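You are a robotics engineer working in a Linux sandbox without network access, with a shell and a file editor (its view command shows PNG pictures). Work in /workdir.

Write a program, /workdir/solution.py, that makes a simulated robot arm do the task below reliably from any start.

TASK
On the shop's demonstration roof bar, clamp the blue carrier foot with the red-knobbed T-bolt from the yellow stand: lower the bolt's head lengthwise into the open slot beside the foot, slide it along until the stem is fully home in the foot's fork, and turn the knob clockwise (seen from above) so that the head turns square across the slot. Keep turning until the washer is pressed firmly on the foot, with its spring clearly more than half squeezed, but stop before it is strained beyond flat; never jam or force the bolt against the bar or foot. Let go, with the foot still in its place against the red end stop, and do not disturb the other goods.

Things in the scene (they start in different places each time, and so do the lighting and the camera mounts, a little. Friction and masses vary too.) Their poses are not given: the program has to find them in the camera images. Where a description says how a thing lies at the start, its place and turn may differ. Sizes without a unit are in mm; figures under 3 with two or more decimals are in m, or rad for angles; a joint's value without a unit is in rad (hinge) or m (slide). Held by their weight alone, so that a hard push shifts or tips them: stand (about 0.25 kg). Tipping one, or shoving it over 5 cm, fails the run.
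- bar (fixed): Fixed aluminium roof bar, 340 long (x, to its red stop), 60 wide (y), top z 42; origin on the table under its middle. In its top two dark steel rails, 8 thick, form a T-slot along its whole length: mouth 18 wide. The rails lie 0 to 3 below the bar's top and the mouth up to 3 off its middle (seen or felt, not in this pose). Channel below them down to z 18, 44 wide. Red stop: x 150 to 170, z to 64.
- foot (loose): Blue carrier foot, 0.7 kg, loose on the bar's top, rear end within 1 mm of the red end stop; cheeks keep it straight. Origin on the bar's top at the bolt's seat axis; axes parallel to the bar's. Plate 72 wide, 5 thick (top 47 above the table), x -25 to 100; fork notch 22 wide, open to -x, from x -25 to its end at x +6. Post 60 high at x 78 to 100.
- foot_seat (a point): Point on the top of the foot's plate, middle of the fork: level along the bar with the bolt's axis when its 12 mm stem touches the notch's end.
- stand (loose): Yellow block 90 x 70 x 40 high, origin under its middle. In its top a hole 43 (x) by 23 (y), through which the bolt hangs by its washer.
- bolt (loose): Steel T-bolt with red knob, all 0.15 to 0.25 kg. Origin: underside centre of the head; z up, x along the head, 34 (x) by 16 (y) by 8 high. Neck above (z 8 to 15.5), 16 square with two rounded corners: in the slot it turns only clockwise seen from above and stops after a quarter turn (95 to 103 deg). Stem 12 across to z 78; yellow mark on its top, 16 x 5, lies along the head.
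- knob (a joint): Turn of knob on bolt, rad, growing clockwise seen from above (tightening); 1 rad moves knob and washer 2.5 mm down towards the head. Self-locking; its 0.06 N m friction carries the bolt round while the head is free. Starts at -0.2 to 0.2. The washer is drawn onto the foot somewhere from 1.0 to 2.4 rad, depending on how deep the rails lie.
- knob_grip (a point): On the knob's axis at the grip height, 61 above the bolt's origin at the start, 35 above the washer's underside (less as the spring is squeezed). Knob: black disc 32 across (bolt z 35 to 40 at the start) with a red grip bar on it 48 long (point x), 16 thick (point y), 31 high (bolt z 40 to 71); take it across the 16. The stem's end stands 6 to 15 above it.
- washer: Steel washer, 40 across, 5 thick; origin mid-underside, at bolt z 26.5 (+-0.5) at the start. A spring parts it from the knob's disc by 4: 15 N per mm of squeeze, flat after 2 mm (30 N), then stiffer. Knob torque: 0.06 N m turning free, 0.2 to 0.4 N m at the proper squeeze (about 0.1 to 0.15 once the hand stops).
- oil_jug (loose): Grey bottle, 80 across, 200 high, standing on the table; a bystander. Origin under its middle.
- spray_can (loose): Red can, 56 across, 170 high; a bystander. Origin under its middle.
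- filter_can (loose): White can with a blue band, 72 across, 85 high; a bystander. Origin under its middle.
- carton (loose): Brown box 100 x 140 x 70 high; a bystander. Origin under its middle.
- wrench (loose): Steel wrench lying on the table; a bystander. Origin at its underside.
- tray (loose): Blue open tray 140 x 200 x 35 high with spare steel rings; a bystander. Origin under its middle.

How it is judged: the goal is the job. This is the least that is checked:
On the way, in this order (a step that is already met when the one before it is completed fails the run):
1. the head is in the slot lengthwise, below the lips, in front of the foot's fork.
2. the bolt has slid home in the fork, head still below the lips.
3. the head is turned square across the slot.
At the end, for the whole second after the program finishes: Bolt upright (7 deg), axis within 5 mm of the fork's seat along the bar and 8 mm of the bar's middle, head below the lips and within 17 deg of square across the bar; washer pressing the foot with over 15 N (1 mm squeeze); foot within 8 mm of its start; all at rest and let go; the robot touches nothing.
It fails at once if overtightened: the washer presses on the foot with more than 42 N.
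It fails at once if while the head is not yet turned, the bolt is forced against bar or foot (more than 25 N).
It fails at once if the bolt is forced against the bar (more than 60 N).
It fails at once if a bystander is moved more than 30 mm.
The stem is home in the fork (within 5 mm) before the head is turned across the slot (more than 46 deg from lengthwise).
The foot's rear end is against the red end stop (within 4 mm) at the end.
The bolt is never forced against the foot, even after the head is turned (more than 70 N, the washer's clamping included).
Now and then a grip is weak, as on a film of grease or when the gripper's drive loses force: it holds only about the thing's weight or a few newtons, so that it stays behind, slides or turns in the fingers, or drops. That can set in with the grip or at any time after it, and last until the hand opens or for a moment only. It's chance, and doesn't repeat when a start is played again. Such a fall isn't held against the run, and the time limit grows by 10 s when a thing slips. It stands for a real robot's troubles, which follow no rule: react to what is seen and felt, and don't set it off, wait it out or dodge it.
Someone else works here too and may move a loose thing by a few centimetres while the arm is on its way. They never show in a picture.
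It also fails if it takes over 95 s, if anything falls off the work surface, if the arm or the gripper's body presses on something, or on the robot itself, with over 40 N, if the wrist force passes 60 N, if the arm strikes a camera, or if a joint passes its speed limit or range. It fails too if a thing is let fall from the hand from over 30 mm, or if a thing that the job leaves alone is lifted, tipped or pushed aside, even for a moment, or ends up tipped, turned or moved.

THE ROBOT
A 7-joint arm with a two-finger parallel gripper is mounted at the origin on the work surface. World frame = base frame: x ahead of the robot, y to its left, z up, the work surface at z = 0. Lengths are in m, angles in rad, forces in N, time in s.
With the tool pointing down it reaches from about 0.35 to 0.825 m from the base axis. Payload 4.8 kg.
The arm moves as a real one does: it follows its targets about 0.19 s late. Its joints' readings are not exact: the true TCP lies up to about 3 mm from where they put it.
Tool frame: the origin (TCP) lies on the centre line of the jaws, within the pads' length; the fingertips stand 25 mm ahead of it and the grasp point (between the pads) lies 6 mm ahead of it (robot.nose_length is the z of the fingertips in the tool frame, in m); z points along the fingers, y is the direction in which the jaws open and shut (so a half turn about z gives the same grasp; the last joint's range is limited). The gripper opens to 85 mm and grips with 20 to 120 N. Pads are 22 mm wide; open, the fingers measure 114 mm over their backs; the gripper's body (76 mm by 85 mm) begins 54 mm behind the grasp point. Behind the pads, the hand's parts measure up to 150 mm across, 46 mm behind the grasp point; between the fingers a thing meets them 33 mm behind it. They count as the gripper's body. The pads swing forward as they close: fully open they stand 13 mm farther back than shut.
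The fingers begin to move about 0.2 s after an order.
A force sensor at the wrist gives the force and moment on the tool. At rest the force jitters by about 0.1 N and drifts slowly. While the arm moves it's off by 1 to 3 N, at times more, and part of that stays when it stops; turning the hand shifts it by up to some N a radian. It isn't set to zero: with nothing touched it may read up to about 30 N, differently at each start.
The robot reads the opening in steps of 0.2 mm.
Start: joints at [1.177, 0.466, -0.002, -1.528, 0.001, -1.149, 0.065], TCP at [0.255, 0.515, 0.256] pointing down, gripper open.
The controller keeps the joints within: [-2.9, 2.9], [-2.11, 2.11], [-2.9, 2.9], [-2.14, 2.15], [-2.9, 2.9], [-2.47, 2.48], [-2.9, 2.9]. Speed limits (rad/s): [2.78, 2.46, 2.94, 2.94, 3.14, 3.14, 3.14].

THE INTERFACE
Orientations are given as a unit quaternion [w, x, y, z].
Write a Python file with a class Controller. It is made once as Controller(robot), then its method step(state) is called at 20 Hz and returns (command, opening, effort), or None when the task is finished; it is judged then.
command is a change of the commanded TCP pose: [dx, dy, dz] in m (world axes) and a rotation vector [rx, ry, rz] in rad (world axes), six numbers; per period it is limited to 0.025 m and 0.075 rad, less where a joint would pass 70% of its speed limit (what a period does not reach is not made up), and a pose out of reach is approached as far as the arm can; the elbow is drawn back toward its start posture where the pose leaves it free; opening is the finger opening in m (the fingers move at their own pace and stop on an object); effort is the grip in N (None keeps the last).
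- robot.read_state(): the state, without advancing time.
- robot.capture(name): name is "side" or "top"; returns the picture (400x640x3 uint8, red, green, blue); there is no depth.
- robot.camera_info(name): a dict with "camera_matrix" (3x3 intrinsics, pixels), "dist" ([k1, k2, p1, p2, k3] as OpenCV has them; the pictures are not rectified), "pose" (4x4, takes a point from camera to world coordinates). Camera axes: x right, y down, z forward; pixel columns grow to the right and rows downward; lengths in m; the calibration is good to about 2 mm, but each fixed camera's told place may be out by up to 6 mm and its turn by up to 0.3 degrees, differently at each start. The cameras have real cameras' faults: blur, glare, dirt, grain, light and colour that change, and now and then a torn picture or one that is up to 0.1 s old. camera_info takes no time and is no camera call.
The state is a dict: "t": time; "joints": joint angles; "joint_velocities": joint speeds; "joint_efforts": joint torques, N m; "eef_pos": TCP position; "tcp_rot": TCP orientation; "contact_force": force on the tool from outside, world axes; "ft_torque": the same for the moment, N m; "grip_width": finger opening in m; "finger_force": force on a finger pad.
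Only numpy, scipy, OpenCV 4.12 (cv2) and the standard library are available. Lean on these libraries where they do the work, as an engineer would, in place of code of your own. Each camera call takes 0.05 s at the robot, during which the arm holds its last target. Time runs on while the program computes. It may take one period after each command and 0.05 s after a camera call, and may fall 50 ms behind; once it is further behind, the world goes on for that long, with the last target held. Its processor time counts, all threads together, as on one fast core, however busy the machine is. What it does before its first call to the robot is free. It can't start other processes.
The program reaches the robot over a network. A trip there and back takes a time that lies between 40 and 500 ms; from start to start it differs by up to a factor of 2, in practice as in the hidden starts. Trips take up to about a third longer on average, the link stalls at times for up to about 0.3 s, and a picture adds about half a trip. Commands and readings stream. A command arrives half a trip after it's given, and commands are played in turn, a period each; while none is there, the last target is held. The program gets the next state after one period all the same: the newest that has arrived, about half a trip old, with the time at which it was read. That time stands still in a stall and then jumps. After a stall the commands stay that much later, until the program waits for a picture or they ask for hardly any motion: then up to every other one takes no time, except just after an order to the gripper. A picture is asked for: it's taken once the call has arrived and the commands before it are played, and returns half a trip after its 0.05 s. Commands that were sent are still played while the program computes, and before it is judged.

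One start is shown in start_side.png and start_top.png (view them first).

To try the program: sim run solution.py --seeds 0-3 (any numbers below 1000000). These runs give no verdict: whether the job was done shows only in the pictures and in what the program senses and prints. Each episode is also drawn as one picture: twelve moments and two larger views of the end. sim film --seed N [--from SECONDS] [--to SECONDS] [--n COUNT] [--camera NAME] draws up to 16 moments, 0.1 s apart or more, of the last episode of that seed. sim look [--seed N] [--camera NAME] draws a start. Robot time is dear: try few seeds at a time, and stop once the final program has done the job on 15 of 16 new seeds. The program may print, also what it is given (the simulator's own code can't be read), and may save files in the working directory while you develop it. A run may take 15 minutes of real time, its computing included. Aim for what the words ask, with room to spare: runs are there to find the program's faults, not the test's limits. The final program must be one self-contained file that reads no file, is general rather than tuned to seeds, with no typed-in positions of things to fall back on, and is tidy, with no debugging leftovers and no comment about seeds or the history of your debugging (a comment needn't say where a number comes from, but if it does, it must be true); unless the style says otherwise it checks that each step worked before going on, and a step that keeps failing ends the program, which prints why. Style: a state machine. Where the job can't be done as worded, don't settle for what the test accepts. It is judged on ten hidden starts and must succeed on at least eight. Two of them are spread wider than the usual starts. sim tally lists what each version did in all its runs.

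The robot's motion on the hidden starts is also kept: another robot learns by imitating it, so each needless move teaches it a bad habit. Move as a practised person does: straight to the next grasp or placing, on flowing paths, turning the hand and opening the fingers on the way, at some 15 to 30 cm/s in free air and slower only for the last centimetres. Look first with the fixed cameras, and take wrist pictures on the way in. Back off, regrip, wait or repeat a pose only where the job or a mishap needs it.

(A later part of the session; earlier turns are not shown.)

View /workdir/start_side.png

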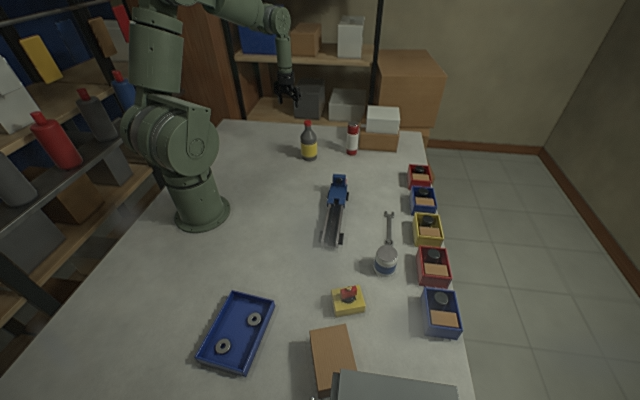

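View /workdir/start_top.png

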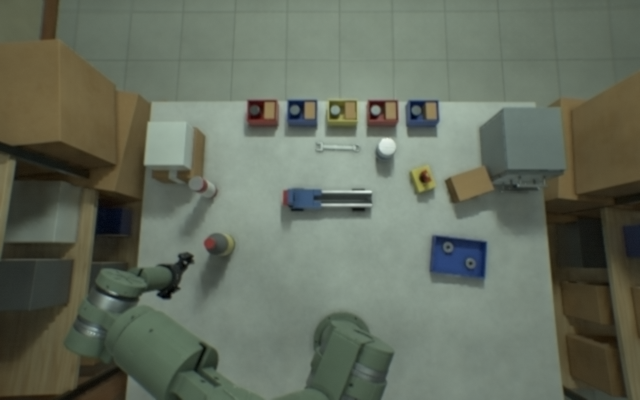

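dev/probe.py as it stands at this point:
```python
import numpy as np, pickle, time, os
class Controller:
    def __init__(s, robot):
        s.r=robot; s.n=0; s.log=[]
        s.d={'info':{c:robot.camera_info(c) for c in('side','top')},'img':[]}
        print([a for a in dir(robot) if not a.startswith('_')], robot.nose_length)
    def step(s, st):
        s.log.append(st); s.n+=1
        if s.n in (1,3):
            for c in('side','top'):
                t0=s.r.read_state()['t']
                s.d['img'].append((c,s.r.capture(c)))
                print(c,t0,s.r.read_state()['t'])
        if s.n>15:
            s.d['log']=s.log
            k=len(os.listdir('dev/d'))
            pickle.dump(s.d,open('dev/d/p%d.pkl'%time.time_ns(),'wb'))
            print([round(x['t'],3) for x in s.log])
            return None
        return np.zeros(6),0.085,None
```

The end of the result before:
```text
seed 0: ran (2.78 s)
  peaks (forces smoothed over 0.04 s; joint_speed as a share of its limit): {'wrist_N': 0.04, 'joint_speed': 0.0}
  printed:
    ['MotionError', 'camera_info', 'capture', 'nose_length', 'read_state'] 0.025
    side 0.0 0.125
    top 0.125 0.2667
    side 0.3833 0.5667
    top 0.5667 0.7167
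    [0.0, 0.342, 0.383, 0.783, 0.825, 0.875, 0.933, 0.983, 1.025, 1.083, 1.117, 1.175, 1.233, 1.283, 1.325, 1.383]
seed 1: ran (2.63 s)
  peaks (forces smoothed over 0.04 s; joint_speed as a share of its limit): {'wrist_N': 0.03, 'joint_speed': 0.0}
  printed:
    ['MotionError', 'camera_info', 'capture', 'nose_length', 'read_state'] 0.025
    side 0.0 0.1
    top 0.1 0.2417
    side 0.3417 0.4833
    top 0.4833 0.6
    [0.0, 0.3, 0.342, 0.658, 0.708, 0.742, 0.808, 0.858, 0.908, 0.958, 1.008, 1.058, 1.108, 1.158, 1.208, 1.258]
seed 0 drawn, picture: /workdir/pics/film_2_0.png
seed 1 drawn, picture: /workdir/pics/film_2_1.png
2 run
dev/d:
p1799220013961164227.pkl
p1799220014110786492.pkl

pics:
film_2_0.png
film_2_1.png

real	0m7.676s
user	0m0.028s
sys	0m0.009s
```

```bash
cd /workdir; sim run dev/probe.py --seeds 2-11 | grep -E "side|seed.*ran"; python3 -c "
import pickle,glob,numpy as np,cv2
np.set_printoptions(precision=4,suppress=True,linewidth=150)
fs=sorted(glob.glob('dev/d/p*.pkl'))
for f in fs[:3]:
    d=pickle.load(open(f,'rb'));print(d['info']);print(d['log'][0])
    for k in ['contact_force','ft_torque','eef_pos','joint_efforts']:print(k,np.std([l[k] for l in d['log']],0))
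ims=[]
for f in fs:
    d=pickle.load(open(f,'rb'));ims.append(np.hstack([d['img'][0][1],d['img'][1][1]])[...,::-1])
for k in range(2):
  cv2.imwrite('/tmp/m%d.png'%k,np.vstack([np.hstack(ims[6*k+2*i:6*k+2*i+2]) for i in range(3)]))
"
```

View /tmp/m0.png

View /tmp/m1.png

View /workdir/pics/film_2_0.png

```text
seed 2: ran (2.7 s)
    side 0.0 0.2083
    side 0.4417 0.5667
seed 3: ran (2.63 s)
    side 0.0 0.1
    side 0.35 0.4917
seed 4: ran (2.62 s)
    side 0.0 0.1
    side 0.325 0.4667
seed 5: ran (2.88 s)
    side 0.0 0.1083
    side 0.55 0.7083
seed 6: ran (2.72 s)
    side 0.0 0.1167
    side 0.375 0.5083
seed 7: ran (2.88 s)
    side 0.0 0.1417
    side 0.425 0.6083
seed 8: ran (2.78 s)
    side 0.0 0.15
    side 0.4167 0.575
seed 9: ran (2.77 s)
    side 0.0 0.1167
    side 0.375 0.55
seed 10: ran (2.86 s)
    side 0.0 0.15
    side 0.425 0.6167
seed 11: ran (2.84 s)
    side 0.0 0.1167
    side 0.35 0.6417
{'side': {'camera_matrix': array([[293.4722,   0.    , 327.0389],
       [  0.    , 293.4722, 193.5722],
       [  0.    ,   0.    ,   1.    ]]), 'dist': array([0., 0., 0., 0., 0.]), 'pose': array([[ 0.9889,  0.1017, -0.1087,  0.6363],
       [ 0.1487, -0.6393,  0.7544, -0.7889],
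       [ 0.0072, -0.7622, -0.6473,  0.8091],
       [ 0.    ,  0.    ,  0.    ,  1.    ]])}, 'top': {'camera_matrix': array([[355.4889,   0.    , 319.5   ],
       [  0.    , 355.4889, 199.5   ],
       [  0.    ,   0.    ,   1.    ]]), 'dist': array([-0.05,  0.06,  0.  ,  0.  ,  0.  ]), 'pose': array([[-0.0073, -0.9893,  0.1459,  0.3197],
       [-1.    ,  0.007 , -0.0024,  0.0696],
       [ 0.0013, -0.1459, -0.9893,  1.3754],
       [ 0.    ,  0.    ,  0.    ,  1.    ]])}}
{'t': 0.0, 'joints': array([ 1.1774,  0.4662, -0.0015, -1.5282,  0.0009, -1.1487,  0.0646]), 'joint_velocities': array([-0.0014, -0.0006, -0.0013,  0.    ,  0.0006,  0.0021,  0.0002]), 'joint_efforts': array([ -0.0184, -96.8346,  -4.6292,  38.0359,  -1.2161,  -0.0232,   0.0084]), 'eef_pos': array([0.2549, 0.5149, 0.2556]), 'tcp_rot': array([ 0.0004,  0.8496,  0.5274, -0.0006]), 'contact_force': array([ 3.0252,  5.8405, -9.7845]), 'ft_torque': array([ 0.1364, -0.1755, -0.0639]), 'finger_force': 0.0, 'grip_width': 0.08543999999999999}
contact_force [0.0882 0.0962 0.0786]
ft_torque [0.0038 0.0032 0.0035]
eef_pos [0. 0. 0.]
joint_efforts [0.0066 2.9237 0.0074 1.3704 0.0069 0.0074 0.0064]
{'side': {'camera_matrix': array([[293.4722,   0.    , 327.0389],
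       [  0.    , 293.4722, 193.5722],
       [  0.    ,   0.    ,   1.    ]]), 'dist': array([0., 0., 0., 0., 0.]), 'pose': array([[ 0.9919,  0.0664, -0.1087,  0.6358],
       [ 0.1255, -0.6538,  0.7462, -0.7746],
       [-0.0216, -0.7538, -0.6568,  0.8236],
       [ 0.    ,  0.    ,  0.    ,  1.    ]])}, 'top': {'camera_matrix': array([[355.4889,   0.    , 319.5   ],
       [  0.    , 355.4889, 199.5   ],
       [  0.    ,   0.    ,   1.    ]]), 'dist': array([-0.05,  0.06,  0.  ,  0.  ,  0.  ]), 'pose': array([[-0.02  , -0.988 ,  0.1534,  0.3022],
       [-0.9998,  0.0204,  0.0013,  0.0802],
       [-0.0044, -0.1534, -0.9882,  1.3965],
       [ 0.    ,  0.    ,  0.    ,  1.    ]])}}
{'t': 0.0, 'joints': array([ 1.1774,  0.4662, -0.0015, -1.5282,  0.0009, -1.1487,  0.0646]), 'joint_velocities': array([-0.0012, -0.    ,  0.0015,  0.0013,  0.0008,  0.001 ,  0.0007]), 'joint_efforts': array([ -0.0172, -96.8256,  -4.6249,  38.0466,  -1.208 ,  -0.0197,   0.0082]), 'eef_pos': array([0.2549, 0.5149, 0.2556]), 'tcp_rot': array([ 0.0004,  0.8496,  0.5274, -0.0006]), 'contact_force': array([ 0.877 , -5.5493, -2.5226]), 'ft_torque': array([-0.0574,  0.0184, -0.0719]), 'finger_force': 0.0, 'grip_width': 0.08543999999999999}
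contact_force [0.085  0.0888 0.0895]
ft_torque [0.0035 0.0033 0.0032]
eef_pos [0. 0. 0.]
joint_efforts [0.0054 3.0294 0.0051 1.4151 0.0064 0.0067 0.007 ]
{'side': {'camera_matrix': array([[293.4722,   0.    , 327.0389],
       [  0.    , 293.4722, 193.5722],
       [  0.    ,   0.    ,   1.    ]]), 'dist': array([0., 0., 0., 0., 0.]), 'pose': array([[ 0.9895,  0.1001, -0.1041,  0.6158],
       [ 0.1442, -0.6485,  0.7474, -0.7651],
       [ 0.0073, -0.7546, -0.6561,  0.8098],
       [ 0.    ,  0.    ,  0.    ,  1.    ]])}, 'top': {'camera_matrix': array([[355.4889,   0.    , 319.5   ],
       [  0.    , 355.4889, 199.5   ],
       [  0.    ,   0.    ,   1.    ]]), 'dist': array([-0.05,  0.06,  0.  ,  0.  ,  0.  ]), 'pose': array([[ 0.0233, -0.9921,  0.1234,  0.3267],
       [-0.9997, -0.0224,  0.0084,  0.0804],
       [-0.0055, -0.1236, -0.9923,  1.4027],
       [ 0.    ,  0.    ,  0.    ,  1.    ]])}}
{'t': 0.0, 'joints': array([ 1.1774,  0.4662, -0.0015, -1.5282,  0.0009, -1.1487,  0.0646]), 'joint_velocities': array([ 0.0002,  0.0008, -0.0004, -0.0007, -0.0001, -0.001 ,  0.    ]), 'joint_efforts': array([ -0.0094, -96.83  ,  -4.6337,  38.0276,  -1.2138,  -0.0173,   0.0101]), 'eef_pos': array([0.2549, 0.5149, 0.2556]), 'tcp_rot': array([ 0.0004,  0.8496,  0.5274, -0.0006]), 'contact_force': array([ 2.7511, -0.0179,  0.2435]), 'ft_torque': array([-0.0003, -0.0388, -0.0212]), 'finger_force': 0.0, 'grip_width': 0.08543999999999999}
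contact_force [0.0701 0.0762 0.0645]
ft_torque [0.0028 0.0038 0.0035]
eef_pos [0. 0. 0.]
joint_efforts [0.0058 3.0189 0.0079 1.4148 0.0063 0.0082 0.0071]
```

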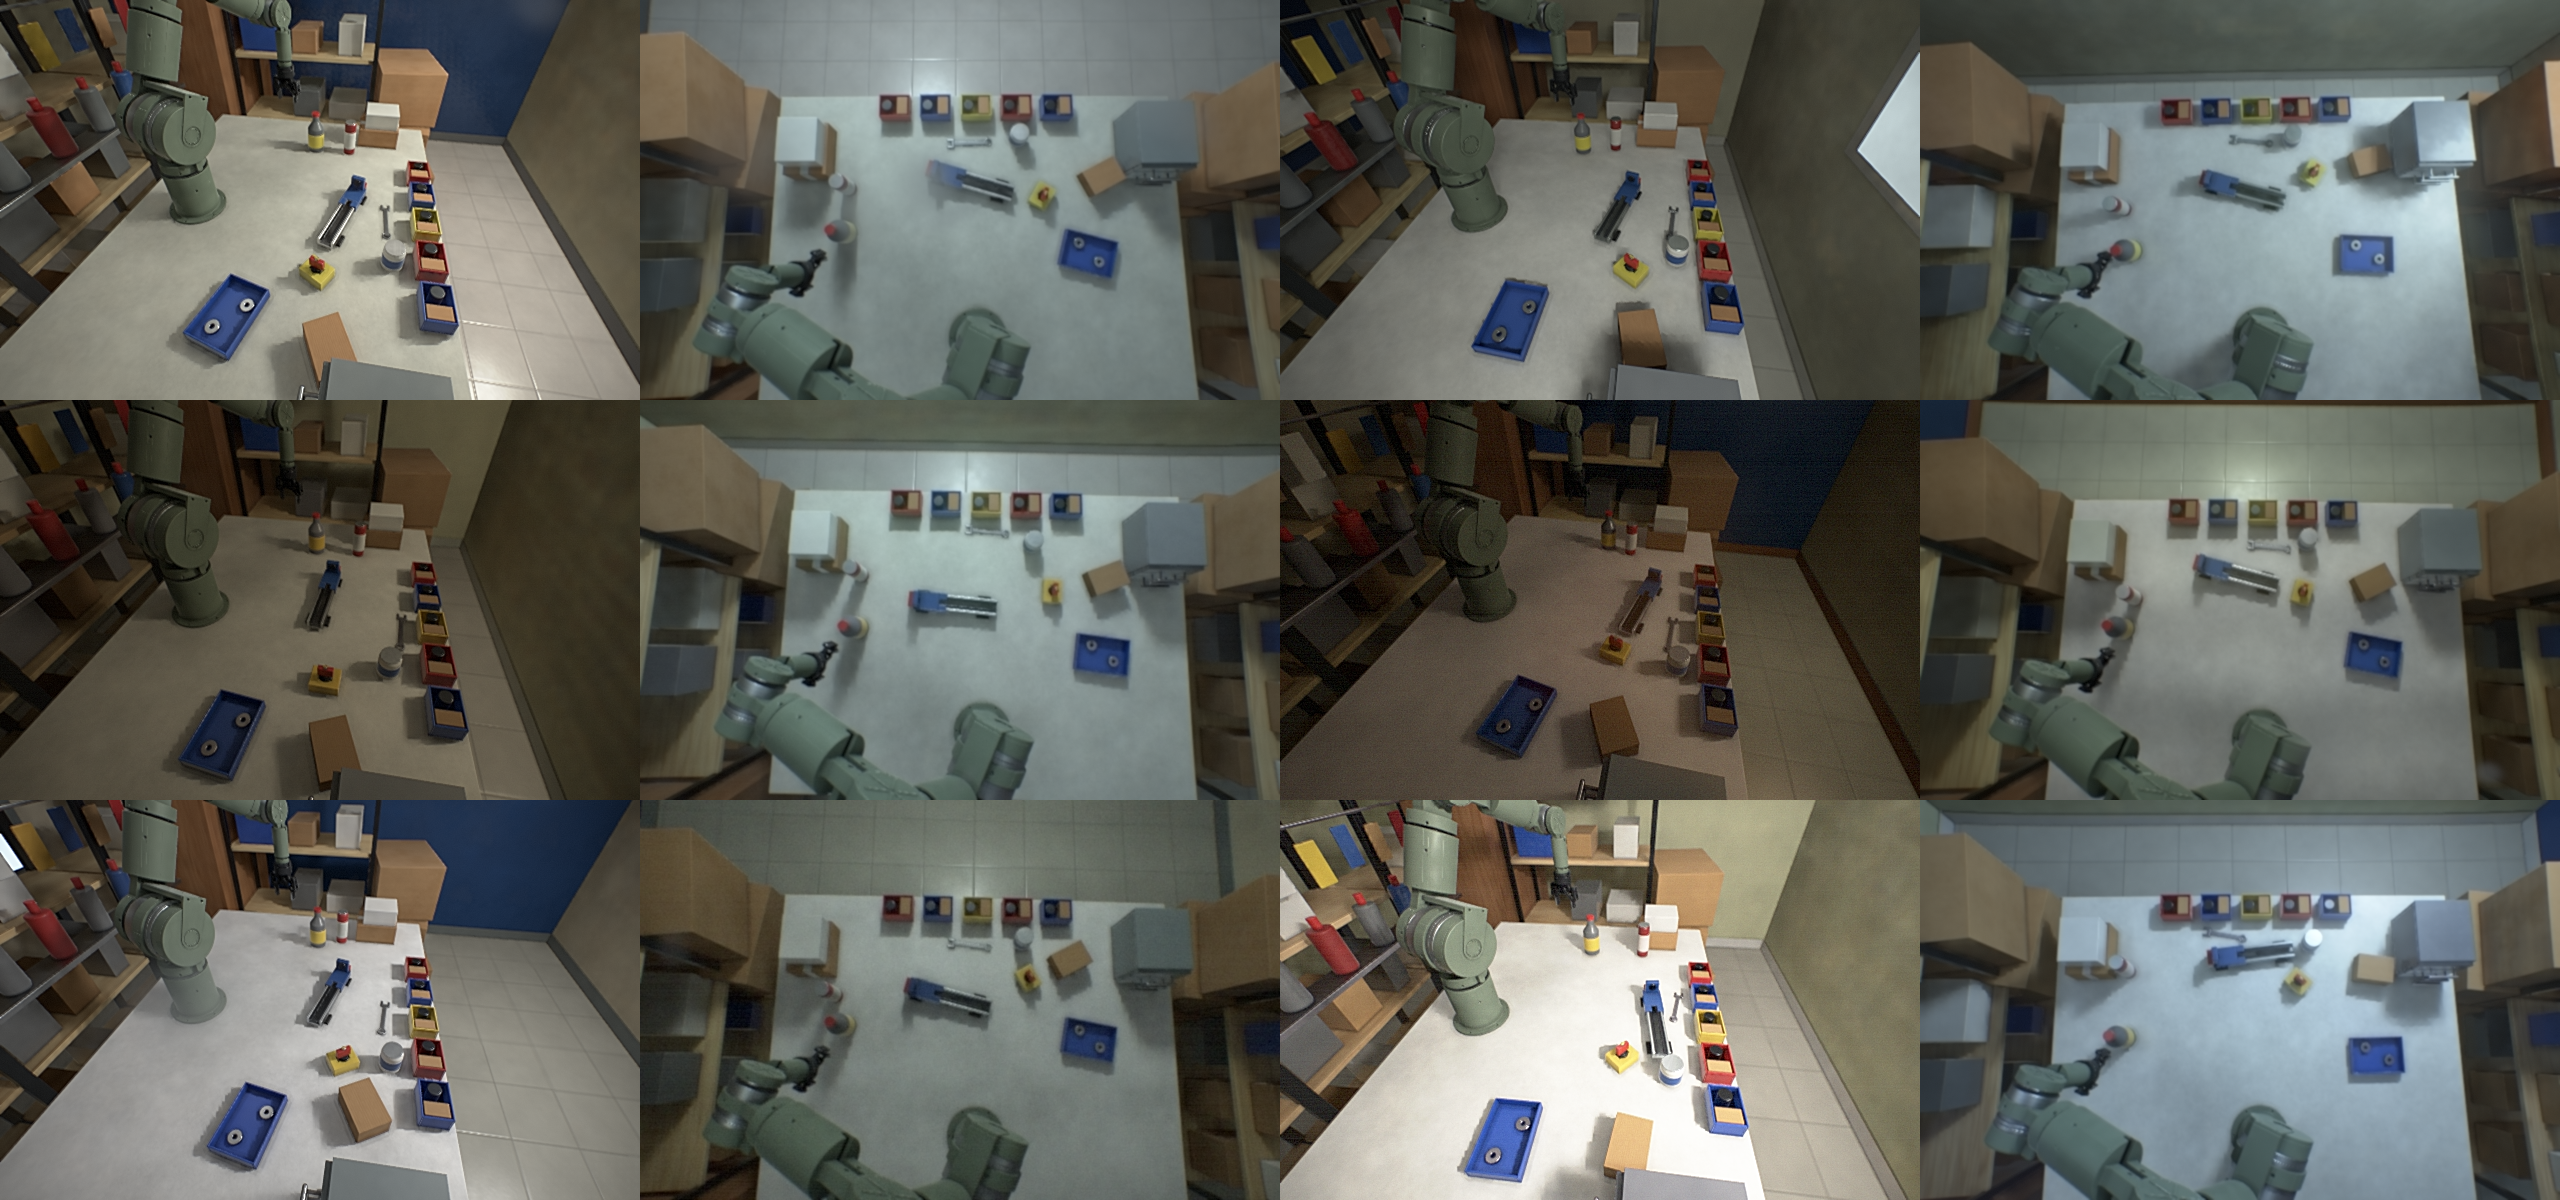

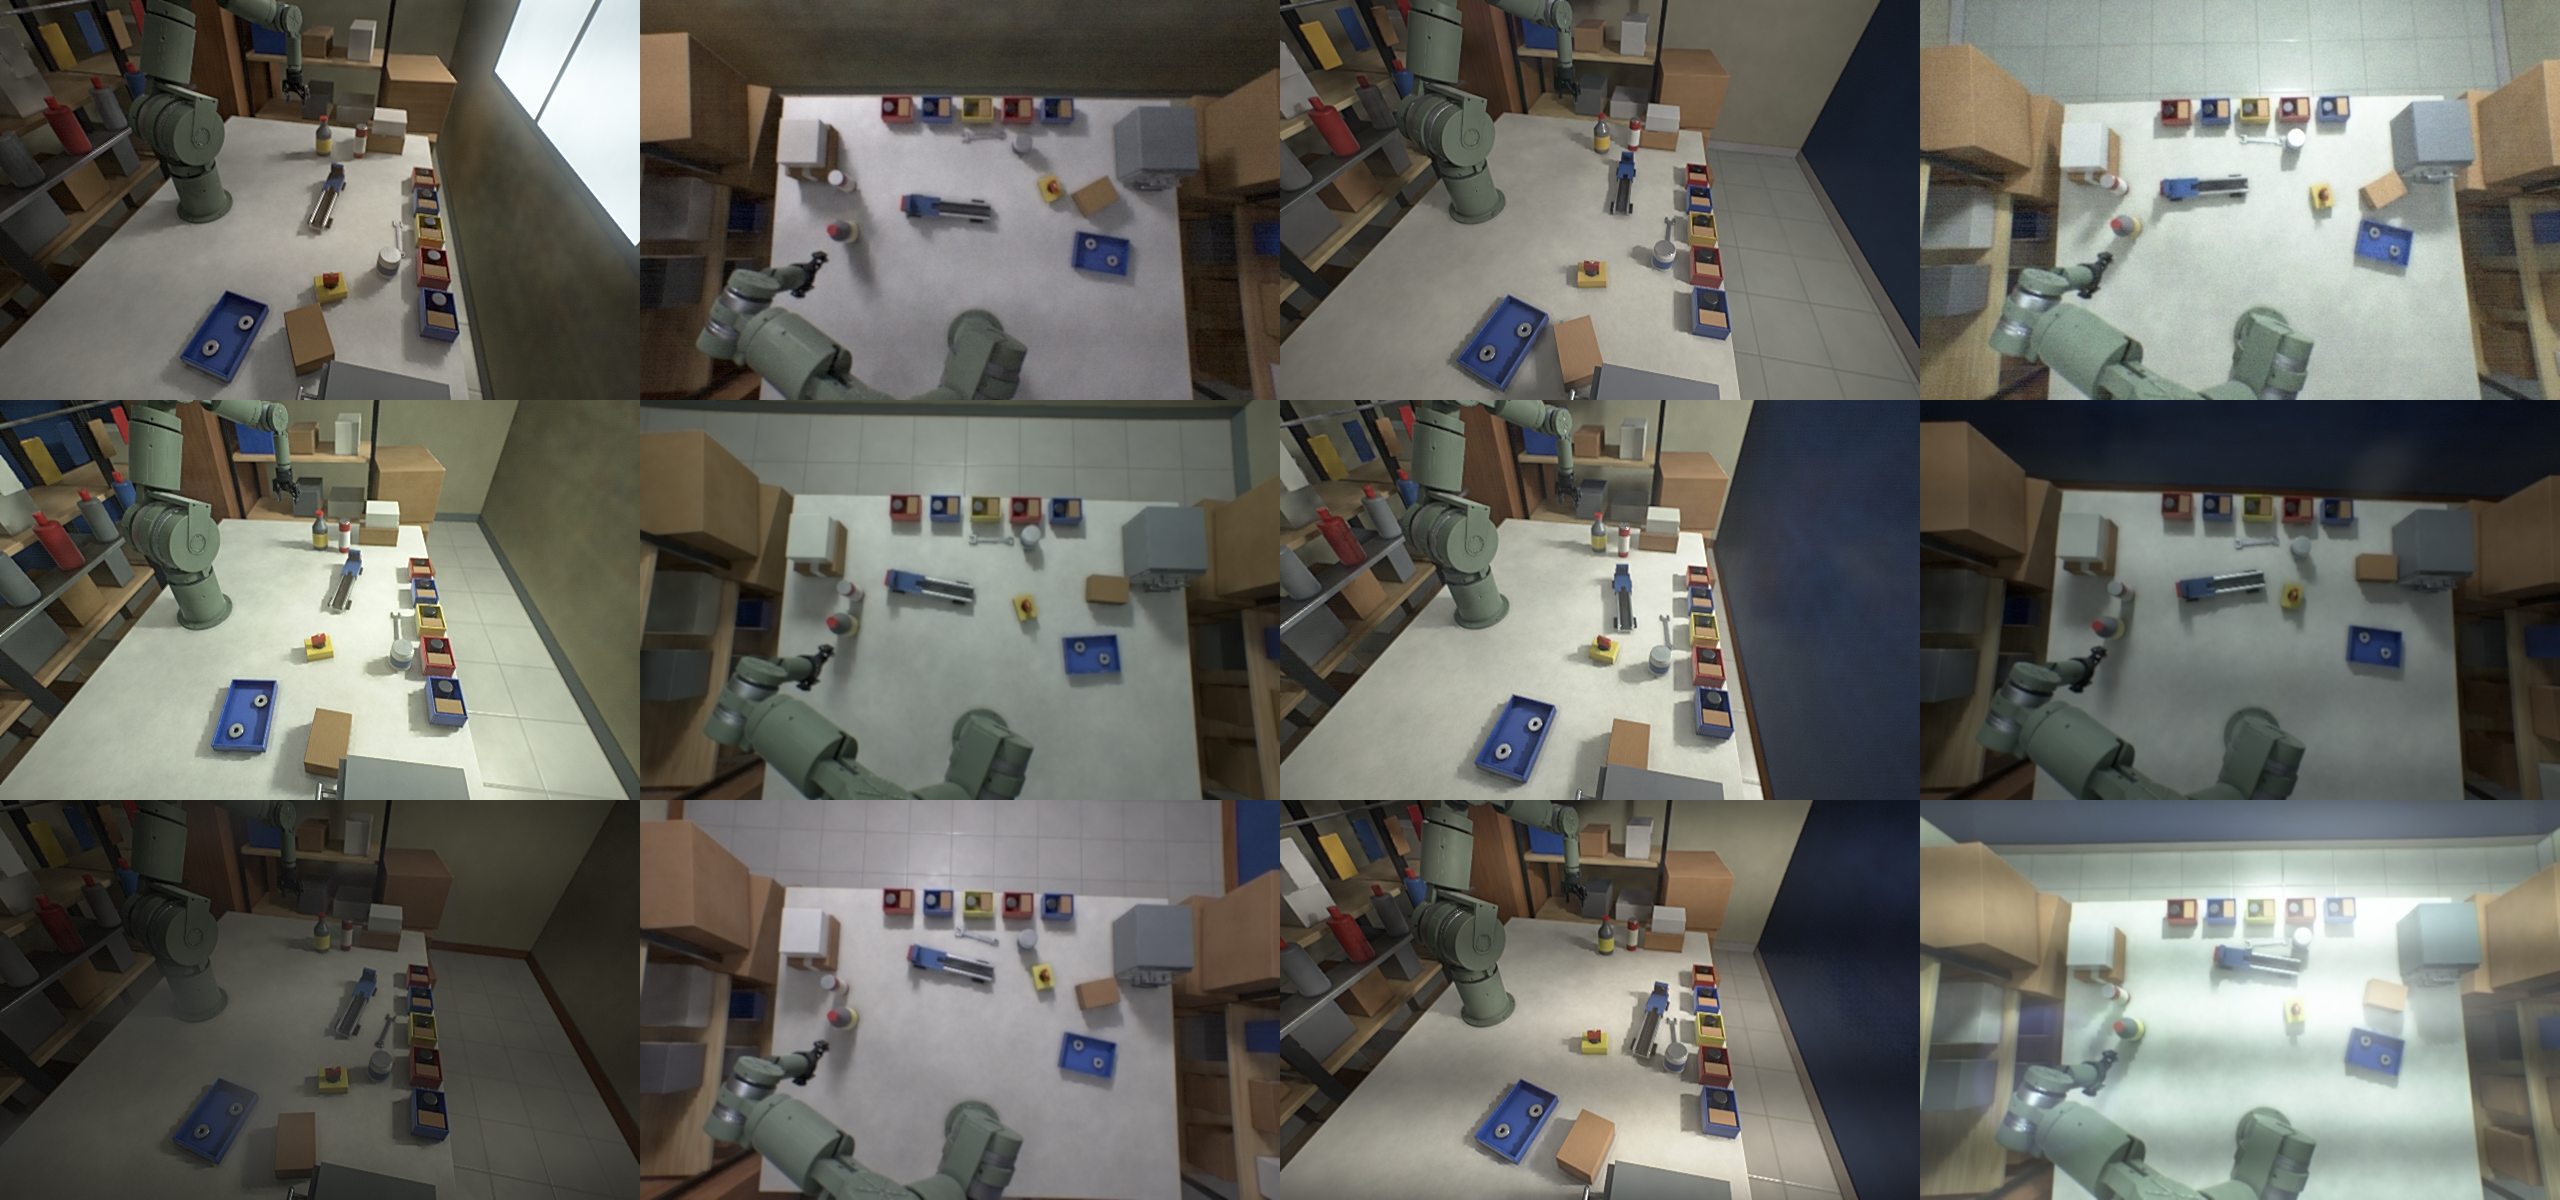

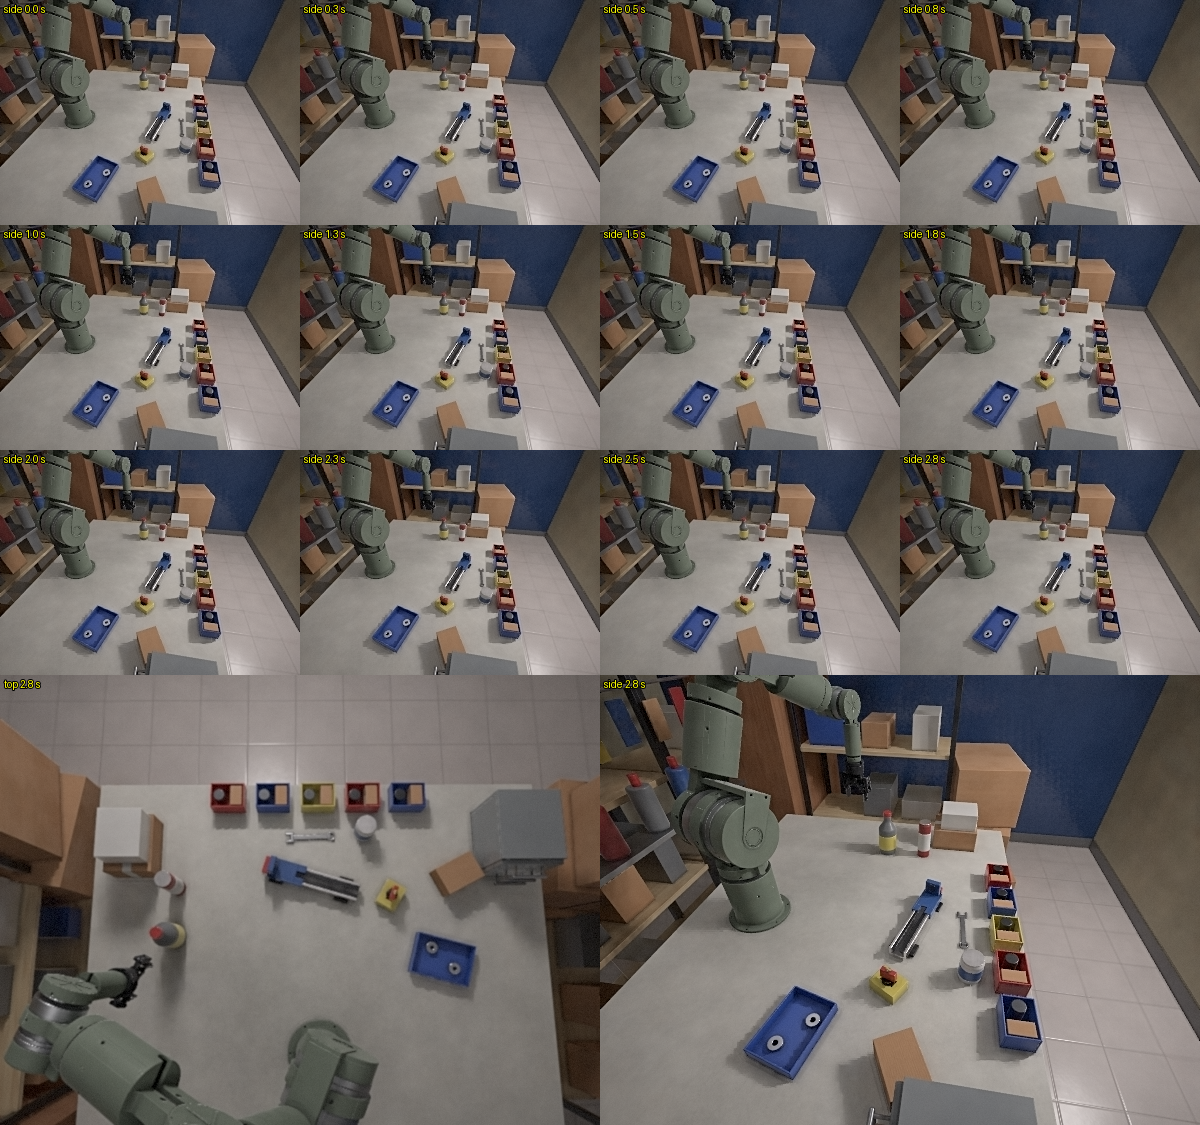

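```bash
cd /workdir; cat > dev/crops.py <<'E'
import pickle,glob,numpy as np,cv2
fs=sorted(glob.glob('dev/d/p*.pkl'))
S=[(318,272),(350,268),(325,280),(335,250),(343,260),(342,255),(330,288),(312,273),(319,247),(324,250),(333,279),(315,242)]
B=[(343,212),(338,205),(325,195),(357,200),(330,192),(376,218),(327,197),(344,183),(346,180),(344,197),(357,202),(370,220)]
T=[(402,195),(391,172),(412,190),(382,192),(387,178),(377,181),(409,188),(401,195),(385,207),(372,197),(403,176),(373,212)]
TB=[(330,181),(322,190),(313,204),(316,175),(308,198),(332,154),(307,208),(284,187),(290,187),(301,185),(311,164),(335,162)]
def crop(im,c,w,h,s):
    x=im[c[1]-h:c[1]+h,c[0]-w:c[0]+w,::-1].astype(float);x=np.clip(x*200/np.median(x.max(2))*.85,0,255).astype('u1')
    return cv2.resize(x,None,fx=s,fy=s,interpolation=cv2.INTER_CUBIC)
D=[pickle.load(open(f,'rb')) for f in fs]
def grid(l,n): return np.vstack([np.hstack(l[i:i+n]) for i in range(0,len(l),n)])
cv2.imwrite('/tmp/a.png',grid([np.vstack([crop(d['img'][0][1],c,24,24,7),crop(d['img'][1][1],t,24,24,7)]) for d,c,t in zip(D,S,T)],6))
cv2.imwrite('/tmp/b.png',grid([crop(d['img'][0][1],c,28,46,6) for d,c in zip(D,B)],6))
cv2.imwrite('/tmp/c.png',grid([crop(d['img'][1][1],c,54,26,5) for d,c in zip(D,TB)],3))
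E
python3 dev/crops.py
```

View /tmp/a.png

View /tmp/b.png

View /tmp/c.png

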